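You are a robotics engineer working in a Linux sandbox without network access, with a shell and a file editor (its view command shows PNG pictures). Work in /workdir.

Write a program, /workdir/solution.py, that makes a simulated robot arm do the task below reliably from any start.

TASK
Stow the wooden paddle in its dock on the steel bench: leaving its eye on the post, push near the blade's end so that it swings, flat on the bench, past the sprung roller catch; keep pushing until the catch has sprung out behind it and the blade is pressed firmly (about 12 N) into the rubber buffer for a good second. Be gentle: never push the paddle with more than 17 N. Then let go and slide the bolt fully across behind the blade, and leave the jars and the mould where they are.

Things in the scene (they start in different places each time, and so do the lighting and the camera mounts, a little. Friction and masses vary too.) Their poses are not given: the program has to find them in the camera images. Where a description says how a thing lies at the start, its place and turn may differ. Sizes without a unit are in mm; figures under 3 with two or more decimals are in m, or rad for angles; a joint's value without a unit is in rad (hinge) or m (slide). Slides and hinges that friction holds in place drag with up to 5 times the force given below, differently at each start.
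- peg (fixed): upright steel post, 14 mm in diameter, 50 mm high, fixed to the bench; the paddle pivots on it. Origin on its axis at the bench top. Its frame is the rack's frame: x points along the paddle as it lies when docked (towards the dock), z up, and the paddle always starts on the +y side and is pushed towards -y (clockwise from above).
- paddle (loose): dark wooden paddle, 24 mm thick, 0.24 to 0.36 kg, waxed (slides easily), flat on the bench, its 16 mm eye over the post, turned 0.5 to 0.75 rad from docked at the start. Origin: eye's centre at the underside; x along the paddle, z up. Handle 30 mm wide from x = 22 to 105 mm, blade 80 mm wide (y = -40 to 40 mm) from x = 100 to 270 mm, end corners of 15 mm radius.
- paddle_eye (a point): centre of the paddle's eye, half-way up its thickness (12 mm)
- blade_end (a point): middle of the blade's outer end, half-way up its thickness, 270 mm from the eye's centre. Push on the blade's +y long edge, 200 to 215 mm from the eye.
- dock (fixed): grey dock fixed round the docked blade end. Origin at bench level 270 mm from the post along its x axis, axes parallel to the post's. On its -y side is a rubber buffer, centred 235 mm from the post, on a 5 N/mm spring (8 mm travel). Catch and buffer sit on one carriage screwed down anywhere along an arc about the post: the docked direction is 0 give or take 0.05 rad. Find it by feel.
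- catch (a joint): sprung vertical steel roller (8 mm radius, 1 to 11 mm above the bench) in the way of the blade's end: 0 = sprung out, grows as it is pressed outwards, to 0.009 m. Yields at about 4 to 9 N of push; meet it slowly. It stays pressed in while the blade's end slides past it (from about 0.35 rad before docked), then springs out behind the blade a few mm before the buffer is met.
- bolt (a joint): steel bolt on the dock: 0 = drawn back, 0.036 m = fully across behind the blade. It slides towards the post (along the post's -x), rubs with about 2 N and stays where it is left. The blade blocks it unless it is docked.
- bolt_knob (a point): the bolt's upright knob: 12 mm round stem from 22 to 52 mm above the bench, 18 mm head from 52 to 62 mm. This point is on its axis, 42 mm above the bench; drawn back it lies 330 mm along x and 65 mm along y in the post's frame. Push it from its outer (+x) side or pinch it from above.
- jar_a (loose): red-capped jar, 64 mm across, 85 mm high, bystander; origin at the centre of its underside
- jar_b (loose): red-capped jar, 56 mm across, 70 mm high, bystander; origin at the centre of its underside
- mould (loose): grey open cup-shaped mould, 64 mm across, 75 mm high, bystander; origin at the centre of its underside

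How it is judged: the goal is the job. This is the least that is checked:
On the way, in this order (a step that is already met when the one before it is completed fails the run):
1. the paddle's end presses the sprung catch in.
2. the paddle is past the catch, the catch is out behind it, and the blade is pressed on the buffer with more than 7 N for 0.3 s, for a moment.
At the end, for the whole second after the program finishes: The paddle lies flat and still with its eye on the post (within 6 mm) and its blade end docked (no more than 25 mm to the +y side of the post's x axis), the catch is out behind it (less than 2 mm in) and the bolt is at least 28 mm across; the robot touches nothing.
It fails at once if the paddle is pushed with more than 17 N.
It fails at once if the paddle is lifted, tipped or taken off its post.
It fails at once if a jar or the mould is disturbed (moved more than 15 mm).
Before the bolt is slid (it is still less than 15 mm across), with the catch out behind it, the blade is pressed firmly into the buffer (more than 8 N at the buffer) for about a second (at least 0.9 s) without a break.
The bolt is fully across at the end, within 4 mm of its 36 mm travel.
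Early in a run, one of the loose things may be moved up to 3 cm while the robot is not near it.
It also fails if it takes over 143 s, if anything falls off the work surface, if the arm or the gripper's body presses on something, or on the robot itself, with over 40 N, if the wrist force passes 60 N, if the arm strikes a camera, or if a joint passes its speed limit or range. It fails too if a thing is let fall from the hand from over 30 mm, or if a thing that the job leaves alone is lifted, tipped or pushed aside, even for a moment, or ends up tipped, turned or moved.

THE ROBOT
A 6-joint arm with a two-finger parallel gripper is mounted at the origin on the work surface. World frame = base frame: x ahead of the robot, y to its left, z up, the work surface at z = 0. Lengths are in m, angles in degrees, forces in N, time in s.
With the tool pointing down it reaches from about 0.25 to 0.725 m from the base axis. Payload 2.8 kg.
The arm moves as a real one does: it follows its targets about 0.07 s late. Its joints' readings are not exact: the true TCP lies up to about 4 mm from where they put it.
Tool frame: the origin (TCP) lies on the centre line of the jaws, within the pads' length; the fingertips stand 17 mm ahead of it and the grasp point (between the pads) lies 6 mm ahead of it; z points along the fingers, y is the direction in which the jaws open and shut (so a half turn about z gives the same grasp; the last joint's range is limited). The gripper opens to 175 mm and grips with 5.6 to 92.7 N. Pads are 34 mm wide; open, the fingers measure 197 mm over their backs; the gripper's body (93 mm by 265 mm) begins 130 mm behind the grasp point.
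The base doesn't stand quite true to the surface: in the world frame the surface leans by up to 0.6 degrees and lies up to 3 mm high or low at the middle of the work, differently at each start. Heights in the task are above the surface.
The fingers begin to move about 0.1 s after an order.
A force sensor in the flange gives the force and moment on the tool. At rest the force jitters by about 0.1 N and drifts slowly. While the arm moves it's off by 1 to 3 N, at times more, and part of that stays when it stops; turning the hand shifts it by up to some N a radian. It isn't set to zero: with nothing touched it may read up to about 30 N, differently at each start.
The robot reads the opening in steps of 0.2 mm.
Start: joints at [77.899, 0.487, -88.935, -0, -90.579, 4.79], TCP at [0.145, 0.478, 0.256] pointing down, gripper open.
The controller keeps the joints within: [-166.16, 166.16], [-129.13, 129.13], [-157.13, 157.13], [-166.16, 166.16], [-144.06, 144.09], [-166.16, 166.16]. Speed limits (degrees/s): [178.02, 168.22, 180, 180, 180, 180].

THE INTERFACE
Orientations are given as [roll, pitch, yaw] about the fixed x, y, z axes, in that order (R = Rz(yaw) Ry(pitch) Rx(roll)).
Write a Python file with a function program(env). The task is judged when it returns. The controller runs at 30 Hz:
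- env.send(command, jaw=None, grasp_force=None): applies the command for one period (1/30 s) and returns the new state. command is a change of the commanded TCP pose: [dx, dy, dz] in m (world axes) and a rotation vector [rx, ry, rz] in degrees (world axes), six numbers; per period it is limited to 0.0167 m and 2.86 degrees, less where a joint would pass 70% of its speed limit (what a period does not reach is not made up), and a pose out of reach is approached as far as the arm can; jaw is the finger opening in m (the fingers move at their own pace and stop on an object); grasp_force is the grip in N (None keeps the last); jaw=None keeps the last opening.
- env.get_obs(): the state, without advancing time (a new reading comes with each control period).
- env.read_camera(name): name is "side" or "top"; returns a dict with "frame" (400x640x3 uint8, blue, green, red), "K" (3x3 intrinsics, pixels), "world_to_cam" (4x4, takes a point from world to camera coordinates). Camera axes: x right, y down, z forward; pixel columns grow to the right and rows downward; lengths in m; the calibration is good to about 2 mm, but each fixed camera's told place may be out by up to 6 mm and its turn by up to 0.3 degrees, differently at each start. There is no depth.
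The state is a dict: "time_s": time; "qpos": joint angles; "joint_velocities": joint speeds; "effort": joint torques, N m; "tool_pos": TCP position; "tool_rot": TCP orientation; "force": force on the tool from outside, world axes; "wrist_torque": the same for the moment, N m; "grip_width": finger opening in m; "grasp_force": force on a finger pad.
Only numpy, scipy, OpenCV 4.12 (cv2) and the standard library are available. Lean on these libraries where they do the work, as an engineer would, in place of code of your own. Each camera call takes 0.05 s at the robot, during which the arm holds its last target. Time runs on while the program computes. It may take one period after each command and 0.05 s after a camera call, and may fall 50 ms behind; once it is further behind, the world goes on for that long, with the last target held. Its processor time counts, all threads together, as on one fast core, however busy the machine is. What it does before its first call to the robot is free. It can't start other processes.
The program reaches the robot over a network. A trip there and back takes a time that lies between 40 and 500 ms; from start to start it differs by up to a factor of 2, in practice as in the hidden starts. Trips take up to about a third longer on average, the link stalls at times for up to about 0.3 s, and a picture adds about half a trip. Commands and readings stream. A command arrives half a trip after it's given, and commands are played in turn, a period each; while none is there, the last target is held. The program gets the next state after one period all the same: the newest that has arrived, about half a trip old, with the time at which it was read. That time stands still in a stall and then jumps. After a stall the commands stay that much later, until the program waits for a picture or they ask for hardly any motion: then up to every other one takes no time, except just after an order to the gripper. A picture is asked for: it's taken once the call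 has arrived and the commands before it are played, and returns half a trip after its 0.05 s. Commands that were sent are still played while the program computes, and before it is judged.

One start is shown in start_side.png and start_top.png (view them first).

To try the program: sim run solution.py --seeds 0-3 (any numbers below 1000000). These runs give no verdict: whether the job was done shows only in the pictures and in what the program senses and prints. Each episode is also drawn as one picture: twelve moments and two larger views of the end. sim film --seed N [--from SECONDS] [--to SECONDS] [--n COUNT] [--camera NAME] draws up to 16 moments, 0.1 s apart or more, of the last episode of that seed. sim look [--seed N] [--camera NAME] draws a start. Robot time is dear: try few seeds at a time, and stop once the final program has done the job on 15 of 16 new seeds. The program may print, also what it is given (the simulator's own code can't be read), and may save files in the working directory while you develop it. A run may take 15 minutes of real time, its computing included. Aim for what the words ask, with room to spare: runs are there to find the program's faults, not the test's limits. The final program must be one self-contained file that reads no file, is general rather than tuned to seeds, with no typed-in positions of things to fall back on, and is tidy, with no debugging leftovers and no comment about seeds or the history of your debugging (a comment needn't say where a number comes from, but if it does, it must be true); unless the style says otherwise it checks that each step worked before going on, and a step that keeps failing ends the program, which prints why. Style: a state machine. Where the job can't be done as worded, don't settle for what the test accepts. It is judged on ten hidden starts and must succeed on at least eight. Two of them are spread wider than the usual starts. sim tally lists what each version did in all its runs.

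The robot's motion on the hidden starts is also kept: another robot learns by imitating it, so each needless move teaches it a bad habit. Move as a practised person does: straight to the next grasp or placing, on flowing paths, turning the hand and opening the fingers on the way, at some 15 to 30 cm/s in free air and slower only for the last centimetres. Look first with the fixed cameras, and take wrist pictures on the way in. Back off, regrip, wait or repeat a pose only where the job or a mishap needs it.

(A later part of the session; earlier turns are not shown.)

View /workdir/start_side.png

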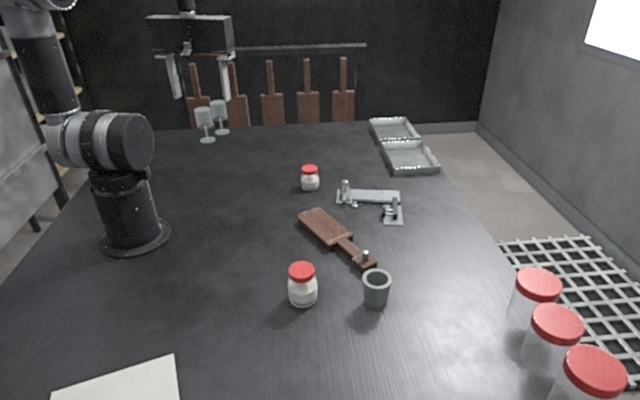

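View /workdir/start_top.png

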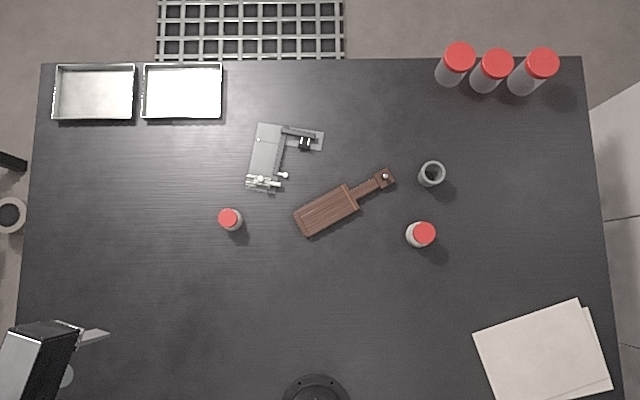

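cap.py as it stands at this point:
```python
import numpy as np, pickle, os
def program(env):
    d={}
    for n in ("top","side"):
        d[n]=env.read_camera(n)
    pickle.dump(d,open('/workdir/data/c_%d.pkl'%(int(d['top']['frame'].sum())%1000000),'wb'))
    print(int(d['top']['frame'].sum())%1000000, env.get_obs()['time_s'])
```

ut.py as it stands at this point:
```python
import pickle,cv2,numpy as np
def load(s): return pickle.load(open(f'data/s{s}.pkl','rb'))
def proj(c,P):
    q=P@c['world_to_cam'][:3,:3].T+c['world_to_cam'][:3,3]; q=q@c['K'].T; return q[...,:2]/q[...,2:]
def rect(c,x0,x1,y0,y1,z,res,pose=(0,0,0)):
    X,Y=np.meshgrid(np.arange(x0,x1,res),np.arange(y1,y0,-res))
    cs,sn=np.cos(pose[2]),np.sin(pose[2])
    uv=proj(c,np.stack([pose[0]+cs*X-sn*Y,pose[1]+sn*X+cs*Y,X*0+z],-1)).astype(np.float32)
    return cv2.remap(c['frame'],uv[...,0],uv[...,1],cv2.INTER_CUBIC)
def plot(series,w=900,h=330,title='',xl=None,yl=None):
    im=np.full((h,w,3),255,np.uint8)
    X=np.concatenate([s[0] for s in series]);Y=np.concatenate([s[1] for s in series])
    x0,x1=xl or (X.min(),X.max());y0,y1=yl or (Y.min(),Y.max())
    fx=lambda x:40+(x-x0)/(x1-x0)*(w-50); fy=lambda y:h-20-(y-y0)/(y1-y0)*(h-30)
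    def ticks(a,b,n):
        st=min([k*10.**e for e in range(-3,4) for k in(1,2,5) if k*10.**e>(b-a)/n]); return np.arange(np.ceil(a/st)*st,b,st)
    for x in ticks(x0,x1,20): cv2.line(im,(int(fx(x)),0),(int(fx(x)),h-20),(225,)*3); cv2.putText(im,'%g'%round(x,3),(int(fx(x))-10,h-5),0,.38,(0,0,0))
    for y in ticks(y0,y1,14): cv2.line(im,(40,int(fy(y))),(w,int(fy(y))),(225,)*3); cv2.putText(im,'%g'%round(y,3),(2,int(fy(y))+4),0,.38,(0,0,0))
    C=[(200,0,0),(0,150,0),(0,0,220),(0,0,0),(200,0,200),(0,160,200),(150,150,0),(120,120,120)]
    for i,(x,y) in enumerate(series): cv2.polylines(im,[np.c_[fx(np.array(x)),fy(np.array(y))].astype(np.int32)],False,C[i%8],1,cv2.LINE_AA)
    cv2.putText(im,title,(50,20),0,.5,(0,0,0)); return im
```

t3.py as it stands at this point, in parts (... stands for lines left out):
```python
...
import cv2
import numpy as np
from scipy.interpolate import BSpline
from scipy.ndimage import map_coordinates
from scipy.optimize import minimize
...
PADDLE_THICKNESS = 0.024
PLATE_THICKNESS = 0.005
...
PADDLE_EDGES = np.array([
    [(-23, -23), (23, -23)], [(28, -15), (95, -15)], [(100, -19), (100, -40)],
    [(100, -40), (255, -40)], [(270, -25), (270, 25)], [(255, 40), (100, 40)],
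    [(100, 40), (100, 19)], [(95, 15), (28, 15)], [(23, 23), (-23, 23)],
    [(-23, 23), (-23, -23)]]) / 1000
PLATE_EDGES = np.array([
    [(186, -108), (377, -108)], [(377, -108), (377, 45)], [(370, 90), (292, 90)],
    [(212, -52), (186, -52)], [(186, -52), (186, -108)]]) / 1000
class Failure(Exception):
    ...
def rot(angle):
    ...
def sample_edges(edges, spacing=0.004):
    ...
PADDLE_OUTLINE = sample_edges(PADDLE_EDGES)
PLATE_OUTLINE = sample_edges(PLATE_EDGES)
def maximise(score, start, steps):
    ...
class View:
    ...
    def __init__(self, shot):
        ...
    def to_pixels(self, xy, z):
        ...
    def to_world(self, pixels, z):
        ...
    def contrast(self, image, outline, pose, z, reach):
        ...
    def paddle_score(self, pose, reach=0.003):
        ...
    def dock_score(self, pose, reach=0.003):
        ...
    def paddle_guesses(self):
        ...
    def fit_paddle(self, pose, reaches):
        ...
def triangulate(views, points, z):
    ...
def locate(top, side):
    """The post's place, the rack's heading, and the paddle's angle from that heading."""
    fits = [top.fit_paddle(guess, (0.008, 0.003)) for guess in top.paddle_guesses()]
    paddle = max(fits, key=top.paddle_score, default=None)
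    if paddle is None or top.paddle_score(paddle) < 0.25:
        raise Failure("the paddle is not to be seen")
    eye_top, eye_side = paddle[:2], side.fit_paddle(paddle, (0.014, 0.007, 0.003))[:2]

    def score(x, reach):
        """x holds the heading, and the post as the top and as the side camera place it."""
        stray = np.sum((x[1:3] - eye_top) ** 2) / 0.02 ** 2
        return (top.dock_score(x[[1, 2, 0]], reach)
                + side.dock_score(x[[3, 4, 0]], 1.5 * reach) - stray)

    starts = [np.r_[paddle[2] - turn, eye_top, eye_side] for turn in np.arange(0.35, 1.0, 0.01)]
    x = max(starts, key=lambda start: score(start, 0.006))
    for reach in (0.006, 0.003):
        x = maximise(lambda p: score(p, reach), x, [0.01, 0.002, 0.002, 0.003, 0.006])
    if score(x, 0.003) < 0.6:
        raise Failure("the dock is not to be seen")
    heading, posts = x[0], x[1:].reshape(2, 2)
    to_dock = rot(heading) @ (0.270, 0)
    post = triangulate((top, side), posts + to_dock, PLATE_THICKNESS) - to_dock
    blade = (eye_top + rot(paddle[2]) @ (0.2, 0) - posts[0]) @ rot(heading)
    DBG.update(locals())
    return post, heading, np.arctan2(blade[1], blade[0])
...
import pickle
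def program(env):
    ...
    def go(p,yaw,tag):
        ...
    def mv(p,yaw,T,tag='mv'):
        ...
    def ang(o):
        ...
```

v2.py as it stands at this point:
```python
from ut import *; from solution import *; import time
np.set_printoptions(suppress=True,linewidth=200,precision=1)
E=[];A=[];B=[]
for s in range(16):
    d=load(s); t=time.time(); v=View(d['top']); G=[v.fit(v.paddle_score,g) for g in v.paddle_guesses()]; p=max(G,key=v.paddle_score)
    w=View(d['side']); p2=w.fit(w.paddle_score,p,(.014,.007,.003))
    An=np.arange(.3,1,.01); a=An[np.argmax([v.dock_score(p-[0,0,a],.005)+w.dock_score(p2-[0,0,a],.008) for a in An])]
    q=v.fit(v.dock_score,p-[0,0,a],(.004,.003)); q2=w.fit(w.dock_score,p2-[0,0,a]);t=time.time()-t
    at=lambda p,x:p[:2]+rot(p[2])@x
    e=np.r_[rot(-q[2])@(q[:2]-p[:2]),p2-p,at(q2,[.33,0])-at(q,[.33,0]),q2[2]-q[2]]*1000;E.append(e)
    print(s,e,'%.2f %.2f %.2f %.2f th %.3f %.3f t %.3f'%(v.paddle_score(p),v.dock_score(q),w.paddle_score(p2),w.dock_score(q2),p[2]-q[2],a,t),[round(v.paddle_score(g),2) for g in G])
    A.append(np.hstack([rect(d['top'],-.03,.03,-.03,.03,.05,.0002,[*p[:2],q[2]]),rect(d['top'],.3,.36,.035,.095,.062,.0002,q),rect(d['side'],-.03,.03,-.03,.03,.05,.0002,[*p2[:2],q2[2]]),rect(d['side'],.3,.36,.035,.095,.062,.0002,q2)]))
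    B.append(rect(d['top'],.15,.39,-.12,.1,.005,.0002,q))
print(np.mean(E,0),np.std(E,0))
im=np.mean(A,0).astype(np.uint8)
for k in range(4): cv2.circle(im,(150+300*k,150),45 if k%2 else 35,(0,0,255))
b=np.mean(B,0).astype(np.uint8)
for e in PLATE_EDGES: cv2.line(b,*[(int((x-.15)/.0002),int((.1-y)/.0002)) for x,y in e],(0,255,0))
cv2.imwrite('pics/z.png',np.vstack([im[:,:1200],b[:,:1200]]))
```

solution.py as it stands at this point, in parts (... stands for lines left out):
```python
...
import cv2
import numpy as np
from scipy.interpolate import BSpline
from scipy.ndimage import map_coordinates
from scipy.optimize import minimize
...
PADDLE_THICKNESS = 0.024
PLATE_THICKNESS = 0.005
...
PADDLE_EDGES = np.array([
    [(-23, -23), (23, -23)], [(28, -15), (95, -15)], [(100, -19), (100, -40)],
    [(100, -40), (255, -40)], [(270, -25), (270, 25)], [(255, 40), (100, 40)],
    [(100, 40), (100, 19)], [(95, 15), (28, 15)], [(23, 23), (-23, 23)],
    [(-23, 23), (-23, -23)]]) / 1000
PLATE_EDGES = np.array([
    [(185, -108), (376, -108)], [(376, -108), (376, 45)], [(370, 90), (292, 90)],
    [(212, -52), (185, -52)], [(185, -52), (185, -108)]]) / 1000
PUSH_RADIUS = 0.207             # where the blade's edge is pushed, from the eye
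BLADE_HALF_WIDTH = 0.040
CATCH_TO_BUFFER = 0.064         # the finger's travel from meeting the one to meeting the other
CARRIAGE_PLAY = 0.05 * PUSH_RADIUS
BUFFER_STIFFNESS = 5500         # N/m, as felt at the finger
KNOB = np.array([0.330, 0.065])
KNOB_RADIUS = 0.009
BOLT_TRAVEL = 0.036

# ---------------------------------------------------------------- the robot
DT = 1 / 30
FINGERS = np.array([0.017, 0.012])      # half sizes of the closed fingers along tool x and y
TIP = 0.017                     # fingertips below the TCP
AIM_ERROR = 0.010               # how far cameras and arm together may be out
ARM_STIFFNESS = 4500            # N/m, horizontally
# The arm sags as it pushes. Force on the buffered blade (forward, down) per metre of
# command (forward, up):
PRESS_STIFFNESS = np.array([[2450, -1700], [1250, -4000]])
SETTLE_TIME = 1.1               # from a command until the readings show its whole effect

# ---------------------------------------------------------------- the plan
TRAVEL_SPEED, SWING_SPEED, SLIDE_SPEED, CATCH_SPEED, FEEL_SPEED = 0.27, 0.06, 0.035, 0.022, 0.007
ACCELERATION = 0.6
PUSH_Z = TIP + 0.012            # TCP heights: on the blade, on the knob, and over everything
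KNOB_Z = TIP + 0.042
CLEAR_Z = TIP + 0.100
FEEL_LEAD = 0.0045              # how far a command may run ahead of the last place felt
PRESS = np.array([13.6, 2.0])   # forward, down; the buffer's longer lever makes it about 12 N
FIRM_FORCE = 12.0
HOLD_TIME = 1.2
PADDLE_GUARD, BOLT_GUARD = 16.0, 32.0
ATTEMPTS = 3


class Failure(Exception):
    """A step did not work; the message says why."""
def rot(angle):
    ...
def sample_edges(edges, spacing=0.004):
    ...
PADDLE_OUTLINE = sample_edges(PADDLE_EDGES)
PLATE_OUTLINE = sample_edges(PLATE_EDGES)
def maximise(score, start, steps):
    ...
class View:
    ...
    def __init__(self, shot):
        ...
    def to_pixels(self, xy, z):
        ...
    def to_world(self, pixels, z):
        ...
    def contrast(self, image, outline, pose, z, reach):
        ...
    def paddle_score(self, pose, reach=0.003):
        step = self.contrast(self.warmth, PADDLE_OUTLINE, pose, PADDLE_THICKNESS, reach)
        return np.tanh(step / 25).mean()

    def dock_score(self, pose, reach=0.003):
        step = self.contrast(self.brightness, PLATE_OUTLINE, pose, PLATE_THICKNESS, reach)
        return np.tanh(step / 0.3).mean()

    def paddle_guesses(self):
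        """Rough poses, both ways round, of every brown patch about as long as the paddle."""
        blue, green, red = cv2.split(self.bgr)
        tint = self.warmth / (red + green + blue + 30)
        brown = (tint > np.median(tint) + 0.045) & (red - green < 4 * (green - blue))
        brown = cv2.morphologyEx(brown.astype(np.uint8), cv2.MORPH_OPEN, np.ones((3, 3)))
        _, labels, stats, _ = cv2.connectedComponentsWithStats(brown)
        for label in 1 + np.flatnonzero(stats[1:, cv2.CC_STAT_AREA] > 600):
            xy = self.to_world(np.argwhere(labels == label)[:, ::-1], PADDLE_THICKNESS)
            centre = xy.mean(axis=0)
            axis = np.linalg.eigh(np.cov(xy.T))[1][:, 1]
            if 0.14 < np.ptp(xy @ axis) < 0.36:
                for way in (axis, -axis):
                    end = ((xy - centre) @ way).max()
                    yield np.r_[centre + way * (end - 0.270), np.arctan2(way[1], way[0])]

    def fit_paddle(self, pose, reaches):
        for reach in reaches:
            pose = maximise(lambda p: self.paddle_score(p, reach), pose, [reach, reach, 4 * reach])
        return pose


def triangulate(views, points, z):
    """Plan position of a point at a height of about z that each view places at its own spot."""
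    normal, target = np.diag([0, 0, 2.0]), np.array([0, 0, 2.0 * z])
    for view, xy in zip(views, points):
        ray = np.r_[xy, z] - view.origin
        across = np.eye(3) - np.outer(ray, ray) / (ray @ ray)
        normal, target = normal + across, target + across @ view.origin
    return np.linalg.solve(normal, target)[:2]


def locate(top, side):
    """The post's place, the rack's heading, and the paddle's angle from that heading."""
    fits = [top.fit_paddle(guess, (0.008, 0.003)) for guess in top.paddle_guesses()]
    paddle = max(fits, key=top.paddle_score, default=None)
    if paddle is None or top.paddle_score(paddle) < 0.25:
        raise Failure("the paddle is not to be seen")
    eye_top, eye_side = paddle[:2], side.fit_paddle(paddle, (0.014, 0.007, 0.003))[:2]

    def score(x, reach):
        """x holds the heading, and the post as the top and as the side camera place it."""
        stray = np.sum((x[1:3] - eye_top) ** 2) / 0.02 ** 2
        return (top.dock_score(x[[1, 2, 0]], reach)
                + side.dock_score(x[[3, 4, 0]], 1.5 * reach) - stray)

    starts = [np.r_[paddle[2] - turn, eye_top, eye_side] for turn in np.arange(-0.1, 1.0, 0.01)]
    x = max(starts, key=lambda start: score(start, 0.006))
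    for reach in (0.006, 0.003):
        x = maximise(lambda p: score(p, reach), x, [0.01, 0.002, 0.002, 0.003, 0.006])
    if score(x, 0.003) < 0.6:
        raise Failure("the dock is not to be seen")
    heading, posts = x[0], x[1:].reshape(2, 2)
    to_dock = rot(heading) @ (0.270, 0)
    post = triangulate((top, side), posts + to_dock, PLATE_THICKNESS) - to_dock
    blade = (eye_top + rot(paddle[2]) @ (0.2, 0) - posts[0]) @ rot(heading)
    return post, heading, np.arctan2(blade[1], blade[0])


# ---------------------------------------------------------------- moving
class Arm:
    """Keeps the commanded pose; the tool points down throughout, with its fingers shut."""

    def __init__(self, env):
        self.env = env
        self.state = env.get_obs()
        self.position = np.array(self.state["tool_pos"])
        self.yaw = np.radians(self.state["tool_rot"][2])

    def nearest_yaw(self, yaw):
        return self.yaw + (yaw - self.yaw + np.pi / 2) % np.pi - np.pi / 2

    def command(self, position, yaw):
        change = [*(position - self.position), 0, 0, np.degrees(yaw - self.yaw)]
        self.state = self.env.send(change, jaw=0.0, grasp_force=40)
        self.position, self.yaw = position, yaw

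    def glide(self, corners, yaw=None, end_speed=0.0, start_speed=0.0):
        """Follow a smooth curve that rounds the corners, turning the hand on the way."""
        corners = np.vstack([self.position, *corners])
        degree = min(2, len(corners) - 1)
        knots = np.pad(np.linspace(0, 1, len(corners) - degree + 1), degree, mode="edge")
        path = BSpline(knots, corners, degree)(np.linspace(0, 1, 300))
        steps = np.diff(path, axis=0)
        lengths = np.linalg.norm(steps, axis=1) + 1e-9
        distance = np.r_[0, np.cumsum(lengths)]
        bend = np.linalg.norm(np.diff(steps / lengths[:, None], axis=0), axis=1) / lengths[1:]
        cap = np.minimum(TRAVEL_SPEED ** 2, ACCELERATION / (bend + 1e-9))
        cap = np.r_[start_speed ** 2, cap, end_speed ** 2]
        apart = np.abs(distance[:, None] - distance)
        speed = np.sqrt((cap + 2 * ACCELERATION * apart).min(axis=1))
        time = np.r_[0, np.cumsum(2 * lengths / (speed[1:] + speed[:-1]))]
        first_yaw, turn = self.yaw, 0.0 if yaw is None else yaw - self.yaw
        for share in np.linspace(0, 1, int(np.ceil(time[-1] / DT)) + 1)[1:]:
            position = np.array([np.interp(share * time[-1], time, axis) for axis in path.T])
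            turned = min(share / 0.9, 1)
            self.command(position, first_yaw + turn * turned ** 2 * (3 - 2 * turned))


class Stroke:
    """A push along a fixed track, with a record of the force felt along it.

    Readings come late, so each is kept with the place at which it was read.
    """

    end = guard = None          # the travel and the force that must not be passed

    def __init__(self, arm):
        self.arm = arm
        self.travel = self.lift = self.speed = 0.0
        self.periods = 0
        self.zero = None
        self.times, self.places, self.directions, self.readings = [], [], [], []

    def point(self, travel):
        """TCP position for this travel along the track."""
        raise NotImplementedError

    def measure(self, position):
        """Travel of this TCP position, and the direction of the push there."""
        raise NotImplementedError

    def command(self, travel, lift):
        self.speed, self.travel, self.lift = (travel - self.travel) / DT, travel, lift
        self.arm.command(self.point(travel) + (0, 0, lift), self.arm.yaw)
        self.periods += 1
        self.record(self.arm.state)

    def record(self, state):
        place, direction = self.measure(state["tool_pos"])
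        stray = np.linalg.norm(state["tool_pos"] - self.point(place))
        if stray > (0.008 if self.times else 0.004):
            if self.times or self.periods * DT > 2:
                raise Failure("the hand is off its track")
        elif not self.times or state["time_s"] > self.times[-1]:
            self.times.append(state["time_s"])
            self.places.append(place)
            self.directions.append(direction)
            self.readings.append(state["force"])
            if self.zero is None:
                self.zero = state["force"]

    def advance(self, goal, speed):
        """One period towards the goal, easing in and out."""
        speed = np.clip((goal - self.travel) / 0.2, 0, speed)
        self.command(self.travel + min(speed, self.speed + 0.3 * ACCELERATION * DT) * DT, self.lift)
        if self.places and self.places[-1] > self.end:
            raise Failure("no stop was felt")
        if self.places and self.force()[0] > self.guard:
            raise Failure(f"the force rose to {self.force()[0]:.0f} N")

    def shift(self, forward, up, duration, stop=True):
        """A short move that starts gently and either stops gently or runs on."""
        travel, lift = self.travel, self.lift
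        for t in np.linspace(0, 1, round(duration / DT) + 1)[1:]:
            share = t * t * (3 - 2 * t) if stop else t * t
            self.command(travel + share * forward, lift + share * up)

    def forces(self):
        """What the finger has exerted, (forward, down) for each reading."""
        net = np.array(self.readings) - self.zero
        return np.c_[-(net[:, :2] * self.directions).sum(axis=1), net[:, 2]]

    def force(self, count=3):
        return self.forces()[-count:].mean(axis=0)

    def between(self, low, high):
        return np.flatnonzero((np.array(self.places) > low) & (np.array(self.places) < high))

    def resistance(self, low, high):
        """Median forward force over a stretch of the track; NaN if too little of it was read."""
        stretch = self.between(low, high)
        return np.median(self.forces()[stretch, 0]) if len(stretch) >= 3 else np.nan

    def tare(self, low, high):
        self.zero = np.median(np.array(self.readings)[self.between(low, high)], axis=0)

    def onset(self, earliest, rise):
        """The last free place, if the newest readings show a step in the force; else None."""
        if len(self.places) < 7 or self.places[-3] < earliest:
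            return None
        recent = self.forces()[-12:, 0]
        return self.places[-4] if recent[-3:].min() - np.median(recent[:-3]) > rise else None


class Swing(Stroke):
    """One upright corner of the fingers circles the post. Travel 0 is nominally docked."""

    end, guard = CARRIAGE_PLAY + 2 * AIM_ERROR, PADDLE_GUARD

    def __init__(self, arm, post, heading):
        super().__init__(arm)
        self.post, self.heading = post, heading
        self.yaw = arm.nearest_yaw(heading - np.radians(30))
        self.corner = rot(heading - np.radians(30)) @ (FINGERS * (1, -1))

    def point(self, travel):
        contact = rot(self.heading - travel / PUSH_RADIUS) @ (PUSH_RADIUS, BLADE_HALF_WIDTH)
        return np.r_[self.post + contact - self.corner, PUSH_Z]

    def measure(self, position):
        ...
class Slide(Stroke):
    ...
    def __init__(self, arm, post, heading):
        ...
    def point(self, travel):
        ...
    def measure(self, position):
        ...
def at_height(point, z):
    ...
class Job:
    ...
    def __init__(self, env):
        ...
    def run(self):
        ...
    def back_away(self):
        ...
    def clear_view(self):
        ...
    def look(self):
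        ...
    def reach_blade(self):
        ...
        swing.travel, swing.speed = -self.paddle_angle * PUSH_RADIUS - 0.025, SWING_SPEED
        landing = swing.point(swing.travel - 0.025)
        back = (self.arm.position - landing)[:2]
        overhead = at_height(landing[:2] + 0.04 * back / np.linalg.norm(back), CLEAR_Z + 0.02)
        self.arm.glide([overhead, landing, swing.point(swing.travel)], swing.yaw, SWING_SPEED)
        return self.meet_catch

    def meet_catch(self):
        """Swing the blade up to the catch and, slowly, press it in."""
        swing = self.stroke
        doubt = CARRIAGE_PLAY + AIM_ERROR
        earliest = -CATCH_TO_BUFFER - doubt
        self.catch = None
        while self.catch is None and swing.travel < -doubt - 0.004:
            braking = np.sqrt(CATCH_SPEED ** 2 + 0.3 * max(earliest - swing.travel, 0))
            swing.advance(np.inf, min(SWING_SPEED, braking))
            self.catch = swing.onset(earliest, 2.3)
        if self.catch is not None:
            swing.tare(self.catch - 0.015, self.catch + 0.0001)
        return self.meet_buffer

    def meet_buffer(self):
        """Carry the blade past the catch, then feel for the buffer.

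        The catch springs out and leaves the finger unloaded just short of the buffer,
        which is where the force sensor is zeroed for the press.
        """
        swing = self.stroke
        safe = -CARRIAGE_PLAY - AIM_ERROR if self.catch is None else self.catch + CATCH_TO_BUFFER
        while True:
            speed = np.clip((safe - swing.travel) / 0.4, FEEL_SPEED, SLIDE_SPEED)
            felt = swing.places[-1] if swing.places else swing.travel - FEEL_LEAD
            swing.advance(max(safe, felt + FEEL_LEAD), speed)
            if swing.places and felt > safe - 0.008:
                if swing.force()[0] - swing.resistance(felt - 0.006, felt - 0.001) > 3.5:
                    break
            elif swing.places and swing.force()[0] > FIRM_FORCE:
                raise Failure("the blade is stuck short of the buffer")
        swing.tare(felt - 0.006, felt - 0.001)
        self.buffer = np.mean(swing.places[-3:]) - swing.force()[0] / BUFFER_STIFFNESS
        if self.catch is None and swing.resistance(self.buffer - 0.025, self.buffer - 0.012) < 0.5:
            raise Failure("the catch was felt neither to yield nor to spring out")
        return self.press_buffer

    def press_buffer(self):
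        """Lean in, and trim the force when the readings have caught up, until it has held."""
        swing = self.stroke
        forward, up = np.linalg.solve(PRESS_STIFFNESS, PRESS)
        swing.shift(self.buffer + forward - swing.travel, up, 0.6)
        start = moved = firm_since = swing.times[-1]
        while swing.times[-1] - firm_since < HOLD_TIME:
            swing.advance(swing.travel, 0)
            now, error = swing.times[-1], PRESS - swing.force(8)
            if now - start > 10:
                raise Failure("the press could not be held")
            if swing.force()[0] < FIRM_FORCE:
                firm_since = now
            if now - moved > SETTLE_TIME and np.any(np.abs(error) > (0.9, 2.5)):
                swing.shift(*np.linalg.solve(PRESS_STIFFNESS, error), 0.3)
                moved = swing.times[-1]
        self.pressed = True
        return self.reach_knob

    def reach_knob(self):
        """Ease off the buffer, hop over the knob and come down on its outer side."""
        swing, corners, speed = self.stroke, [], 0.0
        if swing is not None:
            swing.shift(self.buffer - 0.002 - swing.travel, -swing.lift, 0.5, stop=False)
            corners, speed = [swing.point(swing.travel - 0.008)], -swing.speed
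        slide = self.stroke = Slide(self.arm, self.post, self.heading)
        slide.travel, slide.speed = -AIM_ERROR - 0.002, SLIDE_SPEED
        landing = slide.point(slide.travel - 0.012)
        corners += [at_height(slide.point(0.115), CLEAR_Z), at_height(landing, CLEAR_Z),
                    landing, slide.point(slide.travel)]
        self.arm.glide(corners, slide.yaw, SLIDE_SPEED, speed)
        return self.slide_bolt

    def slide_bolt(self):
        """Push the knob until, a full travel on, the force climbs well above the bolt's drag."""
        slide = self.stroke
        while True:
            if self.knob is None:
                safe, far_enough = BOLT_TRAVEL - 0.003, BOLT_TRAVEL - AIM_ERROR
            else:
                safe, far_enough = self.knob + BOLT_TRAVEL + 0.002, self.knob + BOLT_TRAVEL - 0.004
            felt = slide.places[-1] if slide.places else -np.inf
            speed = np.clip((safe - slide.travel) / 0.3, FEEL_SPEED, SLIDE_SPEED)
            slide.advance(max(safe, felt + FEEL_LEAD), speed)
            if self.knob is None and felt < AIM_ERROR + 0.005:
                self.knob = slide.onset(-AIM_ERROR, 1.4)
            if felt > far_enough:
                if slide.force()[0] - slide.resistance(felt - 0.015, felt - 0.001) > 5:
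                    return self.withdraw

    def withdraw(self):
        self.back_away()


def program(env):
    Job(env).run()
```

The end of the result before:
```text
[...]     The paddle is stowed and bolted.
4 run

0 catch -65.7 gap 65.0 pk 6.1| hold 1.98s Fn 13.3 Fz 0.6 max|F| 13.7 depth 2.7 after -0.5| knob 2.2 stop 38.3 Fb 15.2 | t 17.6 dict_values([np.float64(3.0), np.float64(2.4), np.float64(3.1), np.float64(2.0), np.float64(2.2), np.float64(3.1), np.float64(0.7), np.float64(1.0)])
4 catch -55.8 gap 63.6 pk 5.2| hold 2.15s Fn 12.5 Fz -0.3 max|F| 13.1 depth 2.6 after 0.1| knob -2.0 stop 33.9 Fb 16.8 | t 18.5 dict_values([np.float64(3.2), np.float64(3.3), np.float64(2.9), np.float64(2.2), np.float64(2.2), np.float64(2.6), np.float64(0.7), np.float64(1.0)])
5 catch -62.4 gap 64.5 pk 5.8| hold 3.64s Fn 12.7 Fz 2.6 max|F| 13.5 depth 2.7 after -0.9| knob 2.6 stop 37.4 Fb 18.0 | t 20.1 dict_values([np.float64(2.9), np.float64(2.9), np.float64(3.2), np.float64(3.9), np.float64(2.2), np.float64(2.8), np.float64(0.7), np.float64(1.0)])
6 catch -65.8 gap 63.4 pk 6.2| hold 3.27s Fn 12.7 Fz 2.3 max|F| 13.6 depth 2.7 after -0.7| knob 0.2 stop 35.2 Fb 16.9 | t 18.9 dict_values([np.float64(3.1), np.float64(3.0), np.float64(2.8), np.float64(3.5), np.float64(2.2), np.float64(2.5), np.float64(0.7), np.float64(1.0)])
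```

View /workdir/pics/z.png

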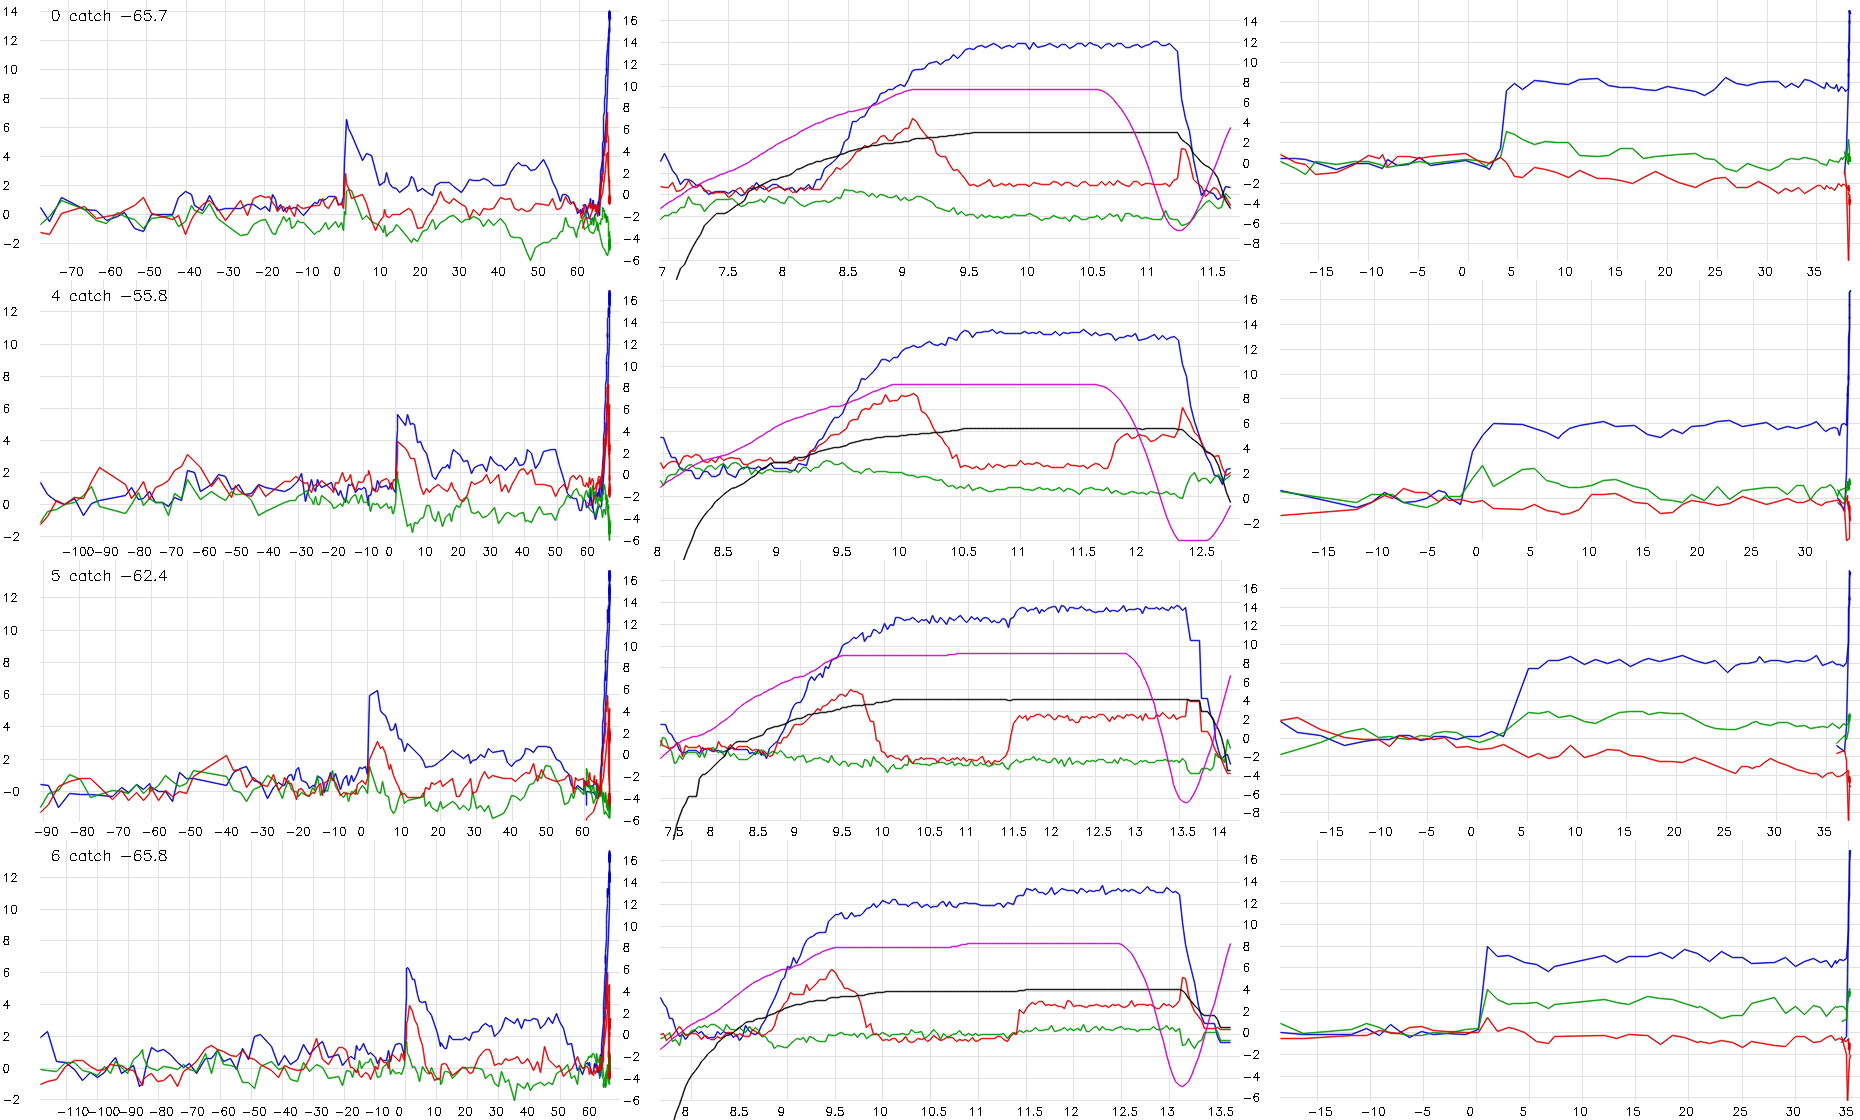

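```bash
cd /workdir; python3 - <<'E'
s=open('solution.py').read()
def rep(a,b):
    global s
    assert a in s,a
    s=s.replace(a,b)
def cut(a,b,new):
    global s
    i=s.index(a);j=s.index(b,i); s=s[:i]+new+s[j:]
rep("[[2450, -1700], [1250, -4000]]","[[2350, -1700], [1250, -5200]]")
rep("ARM_STIFFNESS = 4500            # N/m, horizontally\n","")
rep("HOLD_TIME = 1.2","HOLD_TIME = 1.1")
rep("(0.9, 2.5)","(1.2, 3.0)")
cut("    def tare(","class Swing(",'''    def tare(self, low, high):
        """Zero the sensor on the readings from a stretch of the track, if there are enough."""
        stretch = self.between(low, high)
        if len(stretch) >= 3:
            self.zero = np.median(np.array(self.readings)[stretch], axis=0)

    def onset(self, earliest, latest, rise):
        """The last free place before the clearest step up in the force; None if there is none."""
        if len(self.places) < 7:
            return None
        places, forces = np.array(self.places[-45:]), self.forces()[-45:, 0]
        before = np.arange(4, len(forces) - 2)
        after = len(forces) - before
        sums = np.cumsum(forces)[before - 1]
        step = (forces.sum() - sums) / after - sums / before
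        possible = (places[before] > earliest) & (places[before - 1] < latest)
        best = np.argmax(np.where(possible, step * np.sqrt(before * after), -np.inf))
        return places[before[best] - 1] if possible[best] and step[best] > rise else None


''')
rep('''        if self.places and self.places[-1] > self.end:
            raise Failure("no stop was felt")
        if self.places and self.force()[0] > self.guard:
''','''        if self.felt() > self.end or self.periods * DT > 25:
            raise Failure("no stop was felt")
        if self.force()[0] > self.guard:
''')
rep('''    def force(self, count=3):
        return self.forces()[-count:].mean(axis=0)
''','''    def force(self, count=3):
        return self.forces()[-count:].mean(axis=0) if self.places else np.zeros(2)

    def felt(self):
        """The place of the newest reading."""
        return self.places[-1] if self.places else -np.inf
''')
cut("    def meet_catch","    def press_buffer",'''    def meet_catch(self):
        """Swing the blade up to the catch and, slowly, press it in."""
        swing = self.stroke
        earliest, latest = -CATCH_TO_BUFFER - DOCK_DOUBT, -CATCH_TO_BUFFER + DOCK_DOUBT
        self.catch = None
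        while self.catch is None and swing.travel < -DOCK_DOUBT - 0.004:
            braking = np.sqrt(CATCH_SPEED ** 2 + 0.3 * max(earliest - swing.travel, 0))
            swing.advance(np.inf, min(SWING_SPEED, braking))
            if self.paddle_angle > CLEAR_OF_CATCH:
                self.catch = swing.onset(earliest, latest, 2.4)
        if self.catch is not None:
            swing.tare(self.catch - 0.015, self.catch)
        return self.meet_buffer

    def meet_buffer(self):
        """Carry the blade past the catch, then feel for the buffer.

        The catch springs out and leaves the finger unloaded just short of the buffer,
        which is where the force sensor is zeroed for the press.
        """
        swing = self.stroke
        safe = -DOCK_DOUBT if self.catch is None else self.catch + CATCH_TO_BUFFER
        while True:
            felt, force = swing.felt(), swing.force()[0]
            rise = force - swing.resistance(felt - 0.006, felt - 0.001)
            if felt < safe - 0.008:
                if force > FIRM_FORCE:
                    raise Failure("the blade is stuck short of the buffer")
            elif rise > 3.5 or force > 8:
                break
            goal = max(safe, felt + FEEL_LEAD - max(force, 0) / BUFFER_STIFFNESS)
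            swing.advance(goal, np.clip((safe - swing.travel) / 0.4, FEEL_SPEED, SLIDE_SPEED))
        touch = felt - force / BUFFER_STIFFNESS
        swing.tare(touch - 0.005, touch - 0.0005)
        self.buffer = np.mean(swing.places[-3:]) - swing.force()[0] / BUFFER_STIFFNESS
        if self.catch is None and self.paddle_angle > CLEAR_OF_CATCH:
            if swing.resistance(self.buffer - 0.025, self.buffer - 0.012) < 0.5:
                raise Failure("the catch was felt neither to yield nor to spring out")
        return self.press_buffer

''')
rep("CARRIAGE_PLAY = 0.05 * PUSH_RADIUS\n","CLEAR_OF_CATCH = 0.4            # beyond this angle the paddle cannot be touching the catch\n")
rep("AIM_ERROR = 0.010               # how far cameras and arm together may be out\n","AIM_ERROR = 0.010               # how far cameras and arm together may be out\nDOCK_DOUBT = AIM_ERROR + 0.05 * PUSH_RADIUS     # the same, with the carriage's unknown setting\n")
rep("CARRIAGE_PLAY + 2 * AIM_ERROR,","DOCK_DOUBT + AIM_ERROR,")
cut("        slide = self.stroke\n        while True","    def withdraw",'''        slide = self.stroke
        untouched = self.knob is None
        while True:
            felt = slide.felt()
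            if untouched and felt < 2 * AIM_ERROR:
                self.knob = slide.onset(-AIM_ERROR, AIM_ERROR, 1.2)
            if self.knob is None:
                safe, far_enough = BOLT_TRAVEL - 0.003, BOLT_TRAVEL - AIM_ERROR
            else:
                safe, far_enough = self.knob + BOLT_TRAVEL + 0.002, self.knob + BOLT_TRAVEL - 0.004
            rise = slide.force()[0] - slide.resistance(felt - 0.015, felt - 0.001)
            if felt > far_enough and rise > 5:
                return self.withdraw
            speed = np.clip((safe - slide.travel) / 0.3, FEEL_SPEED, SLIDE_SPEED)
            slide.advance(max(safe, felt + FEEL_LEAD), speed)

''')
rep("def paddle_guesses(self):","def paddle_guesses(self, least_tint):")
rep("np.median(tint) + 0.045","np.median(tint) + least_tint")
cut("    fits = [top","    eye_top,",'''    paddle = top.find_paddle()
''')
rep('''        return pose


def triang''','''        return pose

    def find_paddle(self):
        for least_tint in (0.045, 0.03, 0.065, 0.02):
            fits = [self.fit_paddle(guess, (0.008, 0.003))
                    for guess in self.paddle_guesses(least_tint)]
            scores = [self.paddle_score(fit) for fit in fits]
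            if fits and max(scores) > 0.3:
                return fits[np.argmax(scores)]
        raise Failure("the paddle is not to be seen")


def triang''')
open('solution.py','w').write(s)
E
sim run cap.py --seeds 100-139 > cap.log; python3 - <<'E'
import re,os
t=open('cap.log').read()
for s,i,tt in re.findall(r'seed (\d+):.*?printed:\s+(\d+) ([\d.]+)',t,re.S): os.rename(f'data/c_{i}.pkl',f'data/s{s}.pkl')
E
cat > v4.py <<'E'
from ut import *; import solution as S,time,copy
src=open('solution.py').read().replace("    return post, heading, np.arctan2","    DBG.update(locals())\n    return post, heading, np.arctan2")+"\nDBG={}"
exec(src)
np.set_printoptions(suppress=True,linewidth=200,precision=1)
rng=np.random.default_rng(0);ims=[]
for s in [*range(16),*range(100,140)]:
    d=load(s); v=View(d['top']);w=View(d['side']); p,h,a=locate(v,w); D=dict(DBG);x=D['x']
    out=[]
    for gain,off in(([.55]*3,0),([1.5]*3,0),([.85,1,1.15],0),([1.15,1,.85],0),([.8]*3,50)):
        V=[View({**d[n],'frame':np.clip(d[n]['frame']*np.array(gain)+off+rng.normal(0,3,(400,640,3)),0,255).astype(np.uint8)}) for n in('top','side')]
        try: q,h2,a2=locate(*V); out.append('%.1f'%(1000*max(np.linalg.norm(q+rot(h2)@(.3,0)-p-rot(h)@(.3,0)),abs(a2-a)*.2)))
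        except Failure as e: out.append(str(e)[4:10])
    pad=D['paddle']
    print(s,p*1000,'%.3f %.3f'%(h,a),(x[1:3]-D['eye_top'])*1000,(x[3:]-x[1:3])*1000,'%.2f(%.2f) %.2f %.2f'%(v.paddle_score(pad),max([v.paddle_score(v.fit_paddle(g,(.008,.003))) for g in v.paddle_guesses(.045) if np.cos(g[2]-pad[2])<.5]+[0]),v.dock_score(x[[1,2,0]]),w.dock_score(x[[3,4,0]],.0045)),out)
    ims.append(rect(d['top'],-.05,.45,-.15,.25,.005,.0022,[*p,h]))
cv2.imwrite('pics/z.png',np.vstack([np.hstack(ims[i:i+8]) for i in range(0,56,8)]))
E
python3 v4.py
```

View /workdir/pics/z.png

```text
0 [ 640.9 -154.5] 1.299 0.504 [0.3 0.5] [-6.6  2.1] 0.57(0.22) 0.97 0.89 ['0.7', '0.1', '0.5', 'paddle', '0.5']
1 [615.6 -18.8] 1.536 0.631 [-0.6 -0.4] [  5.9 -20.8] 0.49(0.19) 0.91 0.88 ['paddle', '0.4', '0.3', 'paddle', '0.6']
2 [ 620.9 -209.4] 1.320 0.543 [0.6 0.5] [-0.9  6.6] 0.57(0.22) 0.97 0.42 ['1.3', '0.4', '0.1', 'paddle', '0.1']
3 [ 632.3 -147.3] 1.445 0.632 [ 0.3 -0.5] [-0.9 -3.8] 0.59(0.23) 0.74 0.68 ['1.4', '0.6', '0.2', 'paddle', '1.1']
4 [ 566.4 -235.2] 1.317 0.615 [-0.2 -0.5] [0.9 1.8] 0.63(0.24) 0.94 0.90 ['0.3', '1.7', '0.7', 'paddle', '0.4']
5 [ 528.  -179.2] 1.366 0.558 [ 0.1 -0.3] [-0.7  6.3] 0.58(0.22) 0.96 0.80 ['0.2', '0.2', '0.2', 'paddle', '0.5']
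6 [ 581.5 -176.3] 1.396 0.713 [ 0. -0.] [5.7 8.3] 0.52(0.20) 0.93 0.94 ['0.4', '0.8', '0.4', 'paddle', '0.5']
7 [ 624.  -126.3] 1.361 0.574 [ 1.2 -0.1] [-1.8 10.9] 0.64(0.25) 0.43 0.81 ['0.8', '1.1', '0.4', 'paddle', '0.2']
8 [ 610.5 -137.2] 1.495 0.562 [-0.  -0.4] [-2.1 -8.2] 0.58(0.23) 0.87 0.80 ['0.3', '0.5', '0.7', 'paddle', '0.6']
9 [ 629.5 -194.3] 1.492 0.514 [-0.2 -0.3] [-12.8  -2.6] 0.62(0.24) 0.96 0.89 ['0.6', '0.3', '0.2', 'paddle', '0.6']
10 [ 566.5 -154. ] 1.335 0.581 [-0.1 -0.3] [-0.4 15.4] 0.50(0.19) 0.87 0.85 ['paddle', '0.6', '0.1', 'paddle', 'paddle']
11 [ 519.2 -270.1] 1.310 0.625 [-0.1 -0.5] [8.3 2.3] 0.61(0.23) 0.87 0.85 ['0.4', '0.7', '0.6', 'paddle', '0.2']
12 [ 553.2 -188.6] 1.340 0.637 [ 0.2 -0.6] [-9.   3.4] 0.54(0.20) 0.93 0.88 ['0.8', '0.9', '0.2', 'paddle', '0.4']
13 [ 616.3 -238.5] 1.361 0.706 [-0.4  0.6] [-7.2 -1.1] 0.57(0.21) 0.90 0.63 ['0.2', '0.3', '0.3', 'paddle', '0.7']
14 [ 520.4 -103. ] 1.516 0.517 [ 0.1 -0.5] [ -0.6 -12.3] 0.52(0.20) 0.90 0.90 ['0.6', '0.5', '0.2', 'paddle', '0.2']
15 [535.9 -64.3] 1.308 0.713 [ 0.  -0.2] [-1.  -6.6] 0.52(0.19) 0.81 0.90 ['paddle', '1.2', '0.1', 'paddle', '0.2']
100 [ 573.1 -257.1] 1.312 0.567 [-0.4 -0.6] [-2.2 -2.2] 0.50(0.19) 0.92 0.94 ['paddle', '0.2', '0.1', 'paddle', '0.2']
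101 [ 575.4 -192.7] 1.448 0.670 [-0.  -0.5] [-2.5 -9. ] 0.54(0.20) 0.96 0.95 ['0.9', '0.2', '0.2', 'paddle', '0.2']
102 [ 585.5 -161.6] 1.373 0.590 [ 0.2 -0.1] [ -6.2 -21. ] 0.51(0.19) 0.91 0.91 ['0.1', '1.0', '0.1', 'paddle', '0.1']
103 [ 609.9 -247.8] 1.515 0.683 [ 0.2 -0.9] [-5.7  2.6] 0.54(0.20) 0.90 0.90 ['0.7', '0.2', '0.3', 'paddle', '0.4']
104 [ 537.9 -173.9] 1.333 0.628 [-0.7 -1.3] [-0.4 -5. ] 0.63(0.24) 0.91 0.89 ['paddle', '1.1', '0.3', 'paddle', '0.3']
105 [570.  -80.9] 1.424 0.681 [ 0.2 -1.2] [-7.2 -8.6] 0.45(0.17) 0.17 0.89 ['paddle', '2.1', '0.1', 'paddle', '0.8']
106 [ 548.2 -123.5] 1.411 0.521 [0.1 0.2] [-0.3 -4.8] 0.58(0.22) 0.87 0.66 ['0.1', '0.4', '0.2', 'paddle', '0.2']
107 [ 543.  -160.9] 1.482 0.553 [-0.2 -0.7] [-5.7 -1.2] 0.61(0.23) 0.95 0.95 ['0.6', '0.5', '0.1', 'paddle', '0.3']
108 [ 613.6 -205.9] 1.388 0.637 [ 0.  -0.8] [ 7.9 21.9] 0.56(0.19) 0.11 0.86 ['paddle', '1.5', '0.4', 'paddle', '0.3']
109 [ 532.9 -140.1] 1.383 0.630 [ 0.  -0.4] [ 2.2 18.1] 0.48(0.18) 0.95 0.92 ['paddle', '0.9', '0.5', 'paddle', 'paddle']
110 [ 536.2 -277.1] 1.425 0.565 [ 0.1 -1. ] [15.9 -0.1] 0.53(0.19) 0.89 0.91 ['0.5', '0.7', '0.2', 'paddle', '0.5']
111 [ 589.3 -273. ] 1.462 0.678 [ 0.4 -0.4] [ 5.2 14.1] 0.56(0.21) 0.90 0.92 ['0.5', '0.8', '0.1', 'paddle', '0.2']
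112 [ 571.7 -118.9] 1.306 0.708 [ 0.6 -0.4] [  2.2 -15.1] 0.64(0.25) 0.71 0.92 ['0.2', '0.2', '0.2', 'paddle', '0.3']
113 [574.3 -86.5] 1.450 0.654 [0.3 0.3] [-8.7  2. ] 0.54(0.20) 0.90 0.86 ['0.2', '12.6', '0.6', 'paddle', '0.8']
114 [ 632.6 -232.8] 1.477 0.504 [ 0.5 -0.4] [ 7.4 17.2] 0.55(0.21) 0.87 0.15 ['0.7', '1.4', '0.4', 'paddle', '0.3']
115 [ 604.4 -243. ] 1.507 0.544 [ 0.5 -1.2] [ 2.2 -8.7] 0.58(0.22) 0.55 0.89 ['0.5', '0.3', '0.5', 'paddle', '0.4']
116 [ 568.4 -170.8] 1.537 0.543 [ 0.6 -0.4] [6.5 2.8] 0.56(0.21) 0.72 0.69 ['0.3', '0.2', '0.5', 'paddle', '0.3']
117 [529.8 -84.6] 1.383 0.582 [-0.1  0.2] [6.8 2.3] 0.57(0.21) 0.90 0.79 ['0.2', '1.1', '0.1', 'paddle', '0.8']
118 [527.2 -91.9] 1.352 0.702 [0.1 0.3] [10.3  2.1] 0.63(0.25) 0.92 0.77 ['0.2', '0.5', '0.3', 'paddle', '0.3']
119 [ 543.7 -111.1] 1.334 0.721 [ 0.1 -0.2] [3.4 4.2] 0.56(0.21) 0.96 0.84 ['1.0', '1.0', '0.6', 'paddle', '0.4']
120 [ 665.  -253.6] 1.465 0.614 [-0.2 -0.6] [-11.2 -13.2] 0.53(0.20) 0.95 0.90 ['0.5', '0.2', '0.9', 'paddle', '0.5']
121 [ 661.2 -268.3] 1.444 0.664 [ 0.2 -1.3] [ 5.5 12.2] 0.59(0.22) 0.50 0.91 ['1.1', '0.4', '0.3', 'paddle', '0.1']
122 [ 606.9 -240.7] 1.351 0.656 [ 0.1 -1.5] [11.  -1.1] 0.46(0.17) 0.43 0.79 ['paddle', '0.4', '0.4', 'paddle', '0.2']
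123 [ 658.8 -262.7] 1.350 0.564 [ 0.6 -0.2] [ 2.4 -2.2] 0.56(0.21) 0.68 0.74 ['0.4', '0.6', '0.3', 'paddle', '0.7']
124 [627.7 -23.1] 1.479 0.541 [-0.4 -0.2] [-15.1   2.7] 0.57(0.22) 0.94 0.87 ['1.0', '1.0', '0.8', 'paddle', '0.7']
125 [545.4 -55.1] 1.344 0.687 [0.1 0.5] [6.3 1.4] 0.46(0.17) 0.81 0.68 ['paddle', '0.4', '0.2', 'paddle', '0.1']
126 [ 639.3 -193.1] 1.547 0.525 [-0.  -0.6] [-2.4  3. ] 0.55(0.20) 0.36 0.91 ['paddle', '2.8', '0.5', 'paddle', '0.2']
127 [ 581.5 -181.6] 1.525 0.550 [ 0.8 -0. ] [0.5 4.9] 0.54(0.20) 0.64 0.85 ['paddle', '0.8', '0.1', 'paddle', '0.2']
128 [ 563.5 -201.5] 1.404 0.585 [-0.2 -0.1] [ -6.5 -10.1] 0.56(0.22) 0.85 0.88 ['0.5', '0.2', '0.3', 'paddle', '0.2']
129 [ 574.3 -107.5] 1.524 0.745 [0.1 0.3] [ 1.2 -1.9] 0.57(0.22) 0.97 0.87 ['0.5', '0.9', '0.7', 'paddle', '0.3']
130 [ 612.2 -246.2] 1.399 0.693 [-0.4  0.3] [ 1.7 -6.8] 0.58(0.22) 0.92 0.48 ['0.1', '0.5', '0.2', 'paddle', '0.3']
131 [ 619.5 -125.5] 1.337 0.672 [ 0.  -0.6] [ 4.2 -3.4] 0.52(0.19) 0.97 0.87 ['0.3', '0.7', '1.0', 'paddle', '0.4']
132 [ 653.3 -152.8] 1.519 0.747 [0.4 0.1] [-7.  17.1] 0.54(0.20) 0.81 0.52 ['0.6', '0.6', '0.2', 'paddle', '0.8']
133 [ 651.3 -196.6] 1.440 0.675 [-0.1  0.3] [ -6. -18.] 0.51(0.19) 0.92 0.74 ['0.3', '0.4', '0.1', 'paddle', '0.3']
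134 [ 629.9 -164. ] 1.493 0.588 [-0.  -0.8] [ 9.5 -2.6] 0.57(0.22) 0.95 0.88 ['0.7', '15.3', '0.2', 'paddle', '0.4']
135 [ 615.1 -114. ] 1.550 0.538 [-0.1 -0.7] [ 5.1 11.6] 0.50(0.18) 0.95 0.83 ['0.3', '0.3', '0.2', 'paddle', '0.4']
136 [ 582.  -148.5] 1.392 0.539 [0.1 0.1] [ 4.2 -1.2] 0.53(0.21) 0.95 0.88 ['0.8', '0.1', '0.4', 'paddle', '0.9']
137 [ 601.5 -211.7] 1.460 0.696 [ 0.5 -1.4] [ 6.6 -9.4] 0.54(0.20) 0.26 0.94 ['0.2', '5.7', '0.4', 'paddle', '0.4']
138 [601.2 -70.9] 1.538 0.561 [-0.2 -1.4] [-7.3 -6.8] 0.52(0.19) 0.59 0.45 ['paddle', 'dock i', '0.1', 'paddle', '0.1']
139 [ 548.1 -125.6] 1.318 0.531 [ 0.  -0.4] [-7.  -7.7] 0.62(0.23) 0.76 0.91 ['0.1', '0.3', '0.1', 'paddle', '0.2']
```

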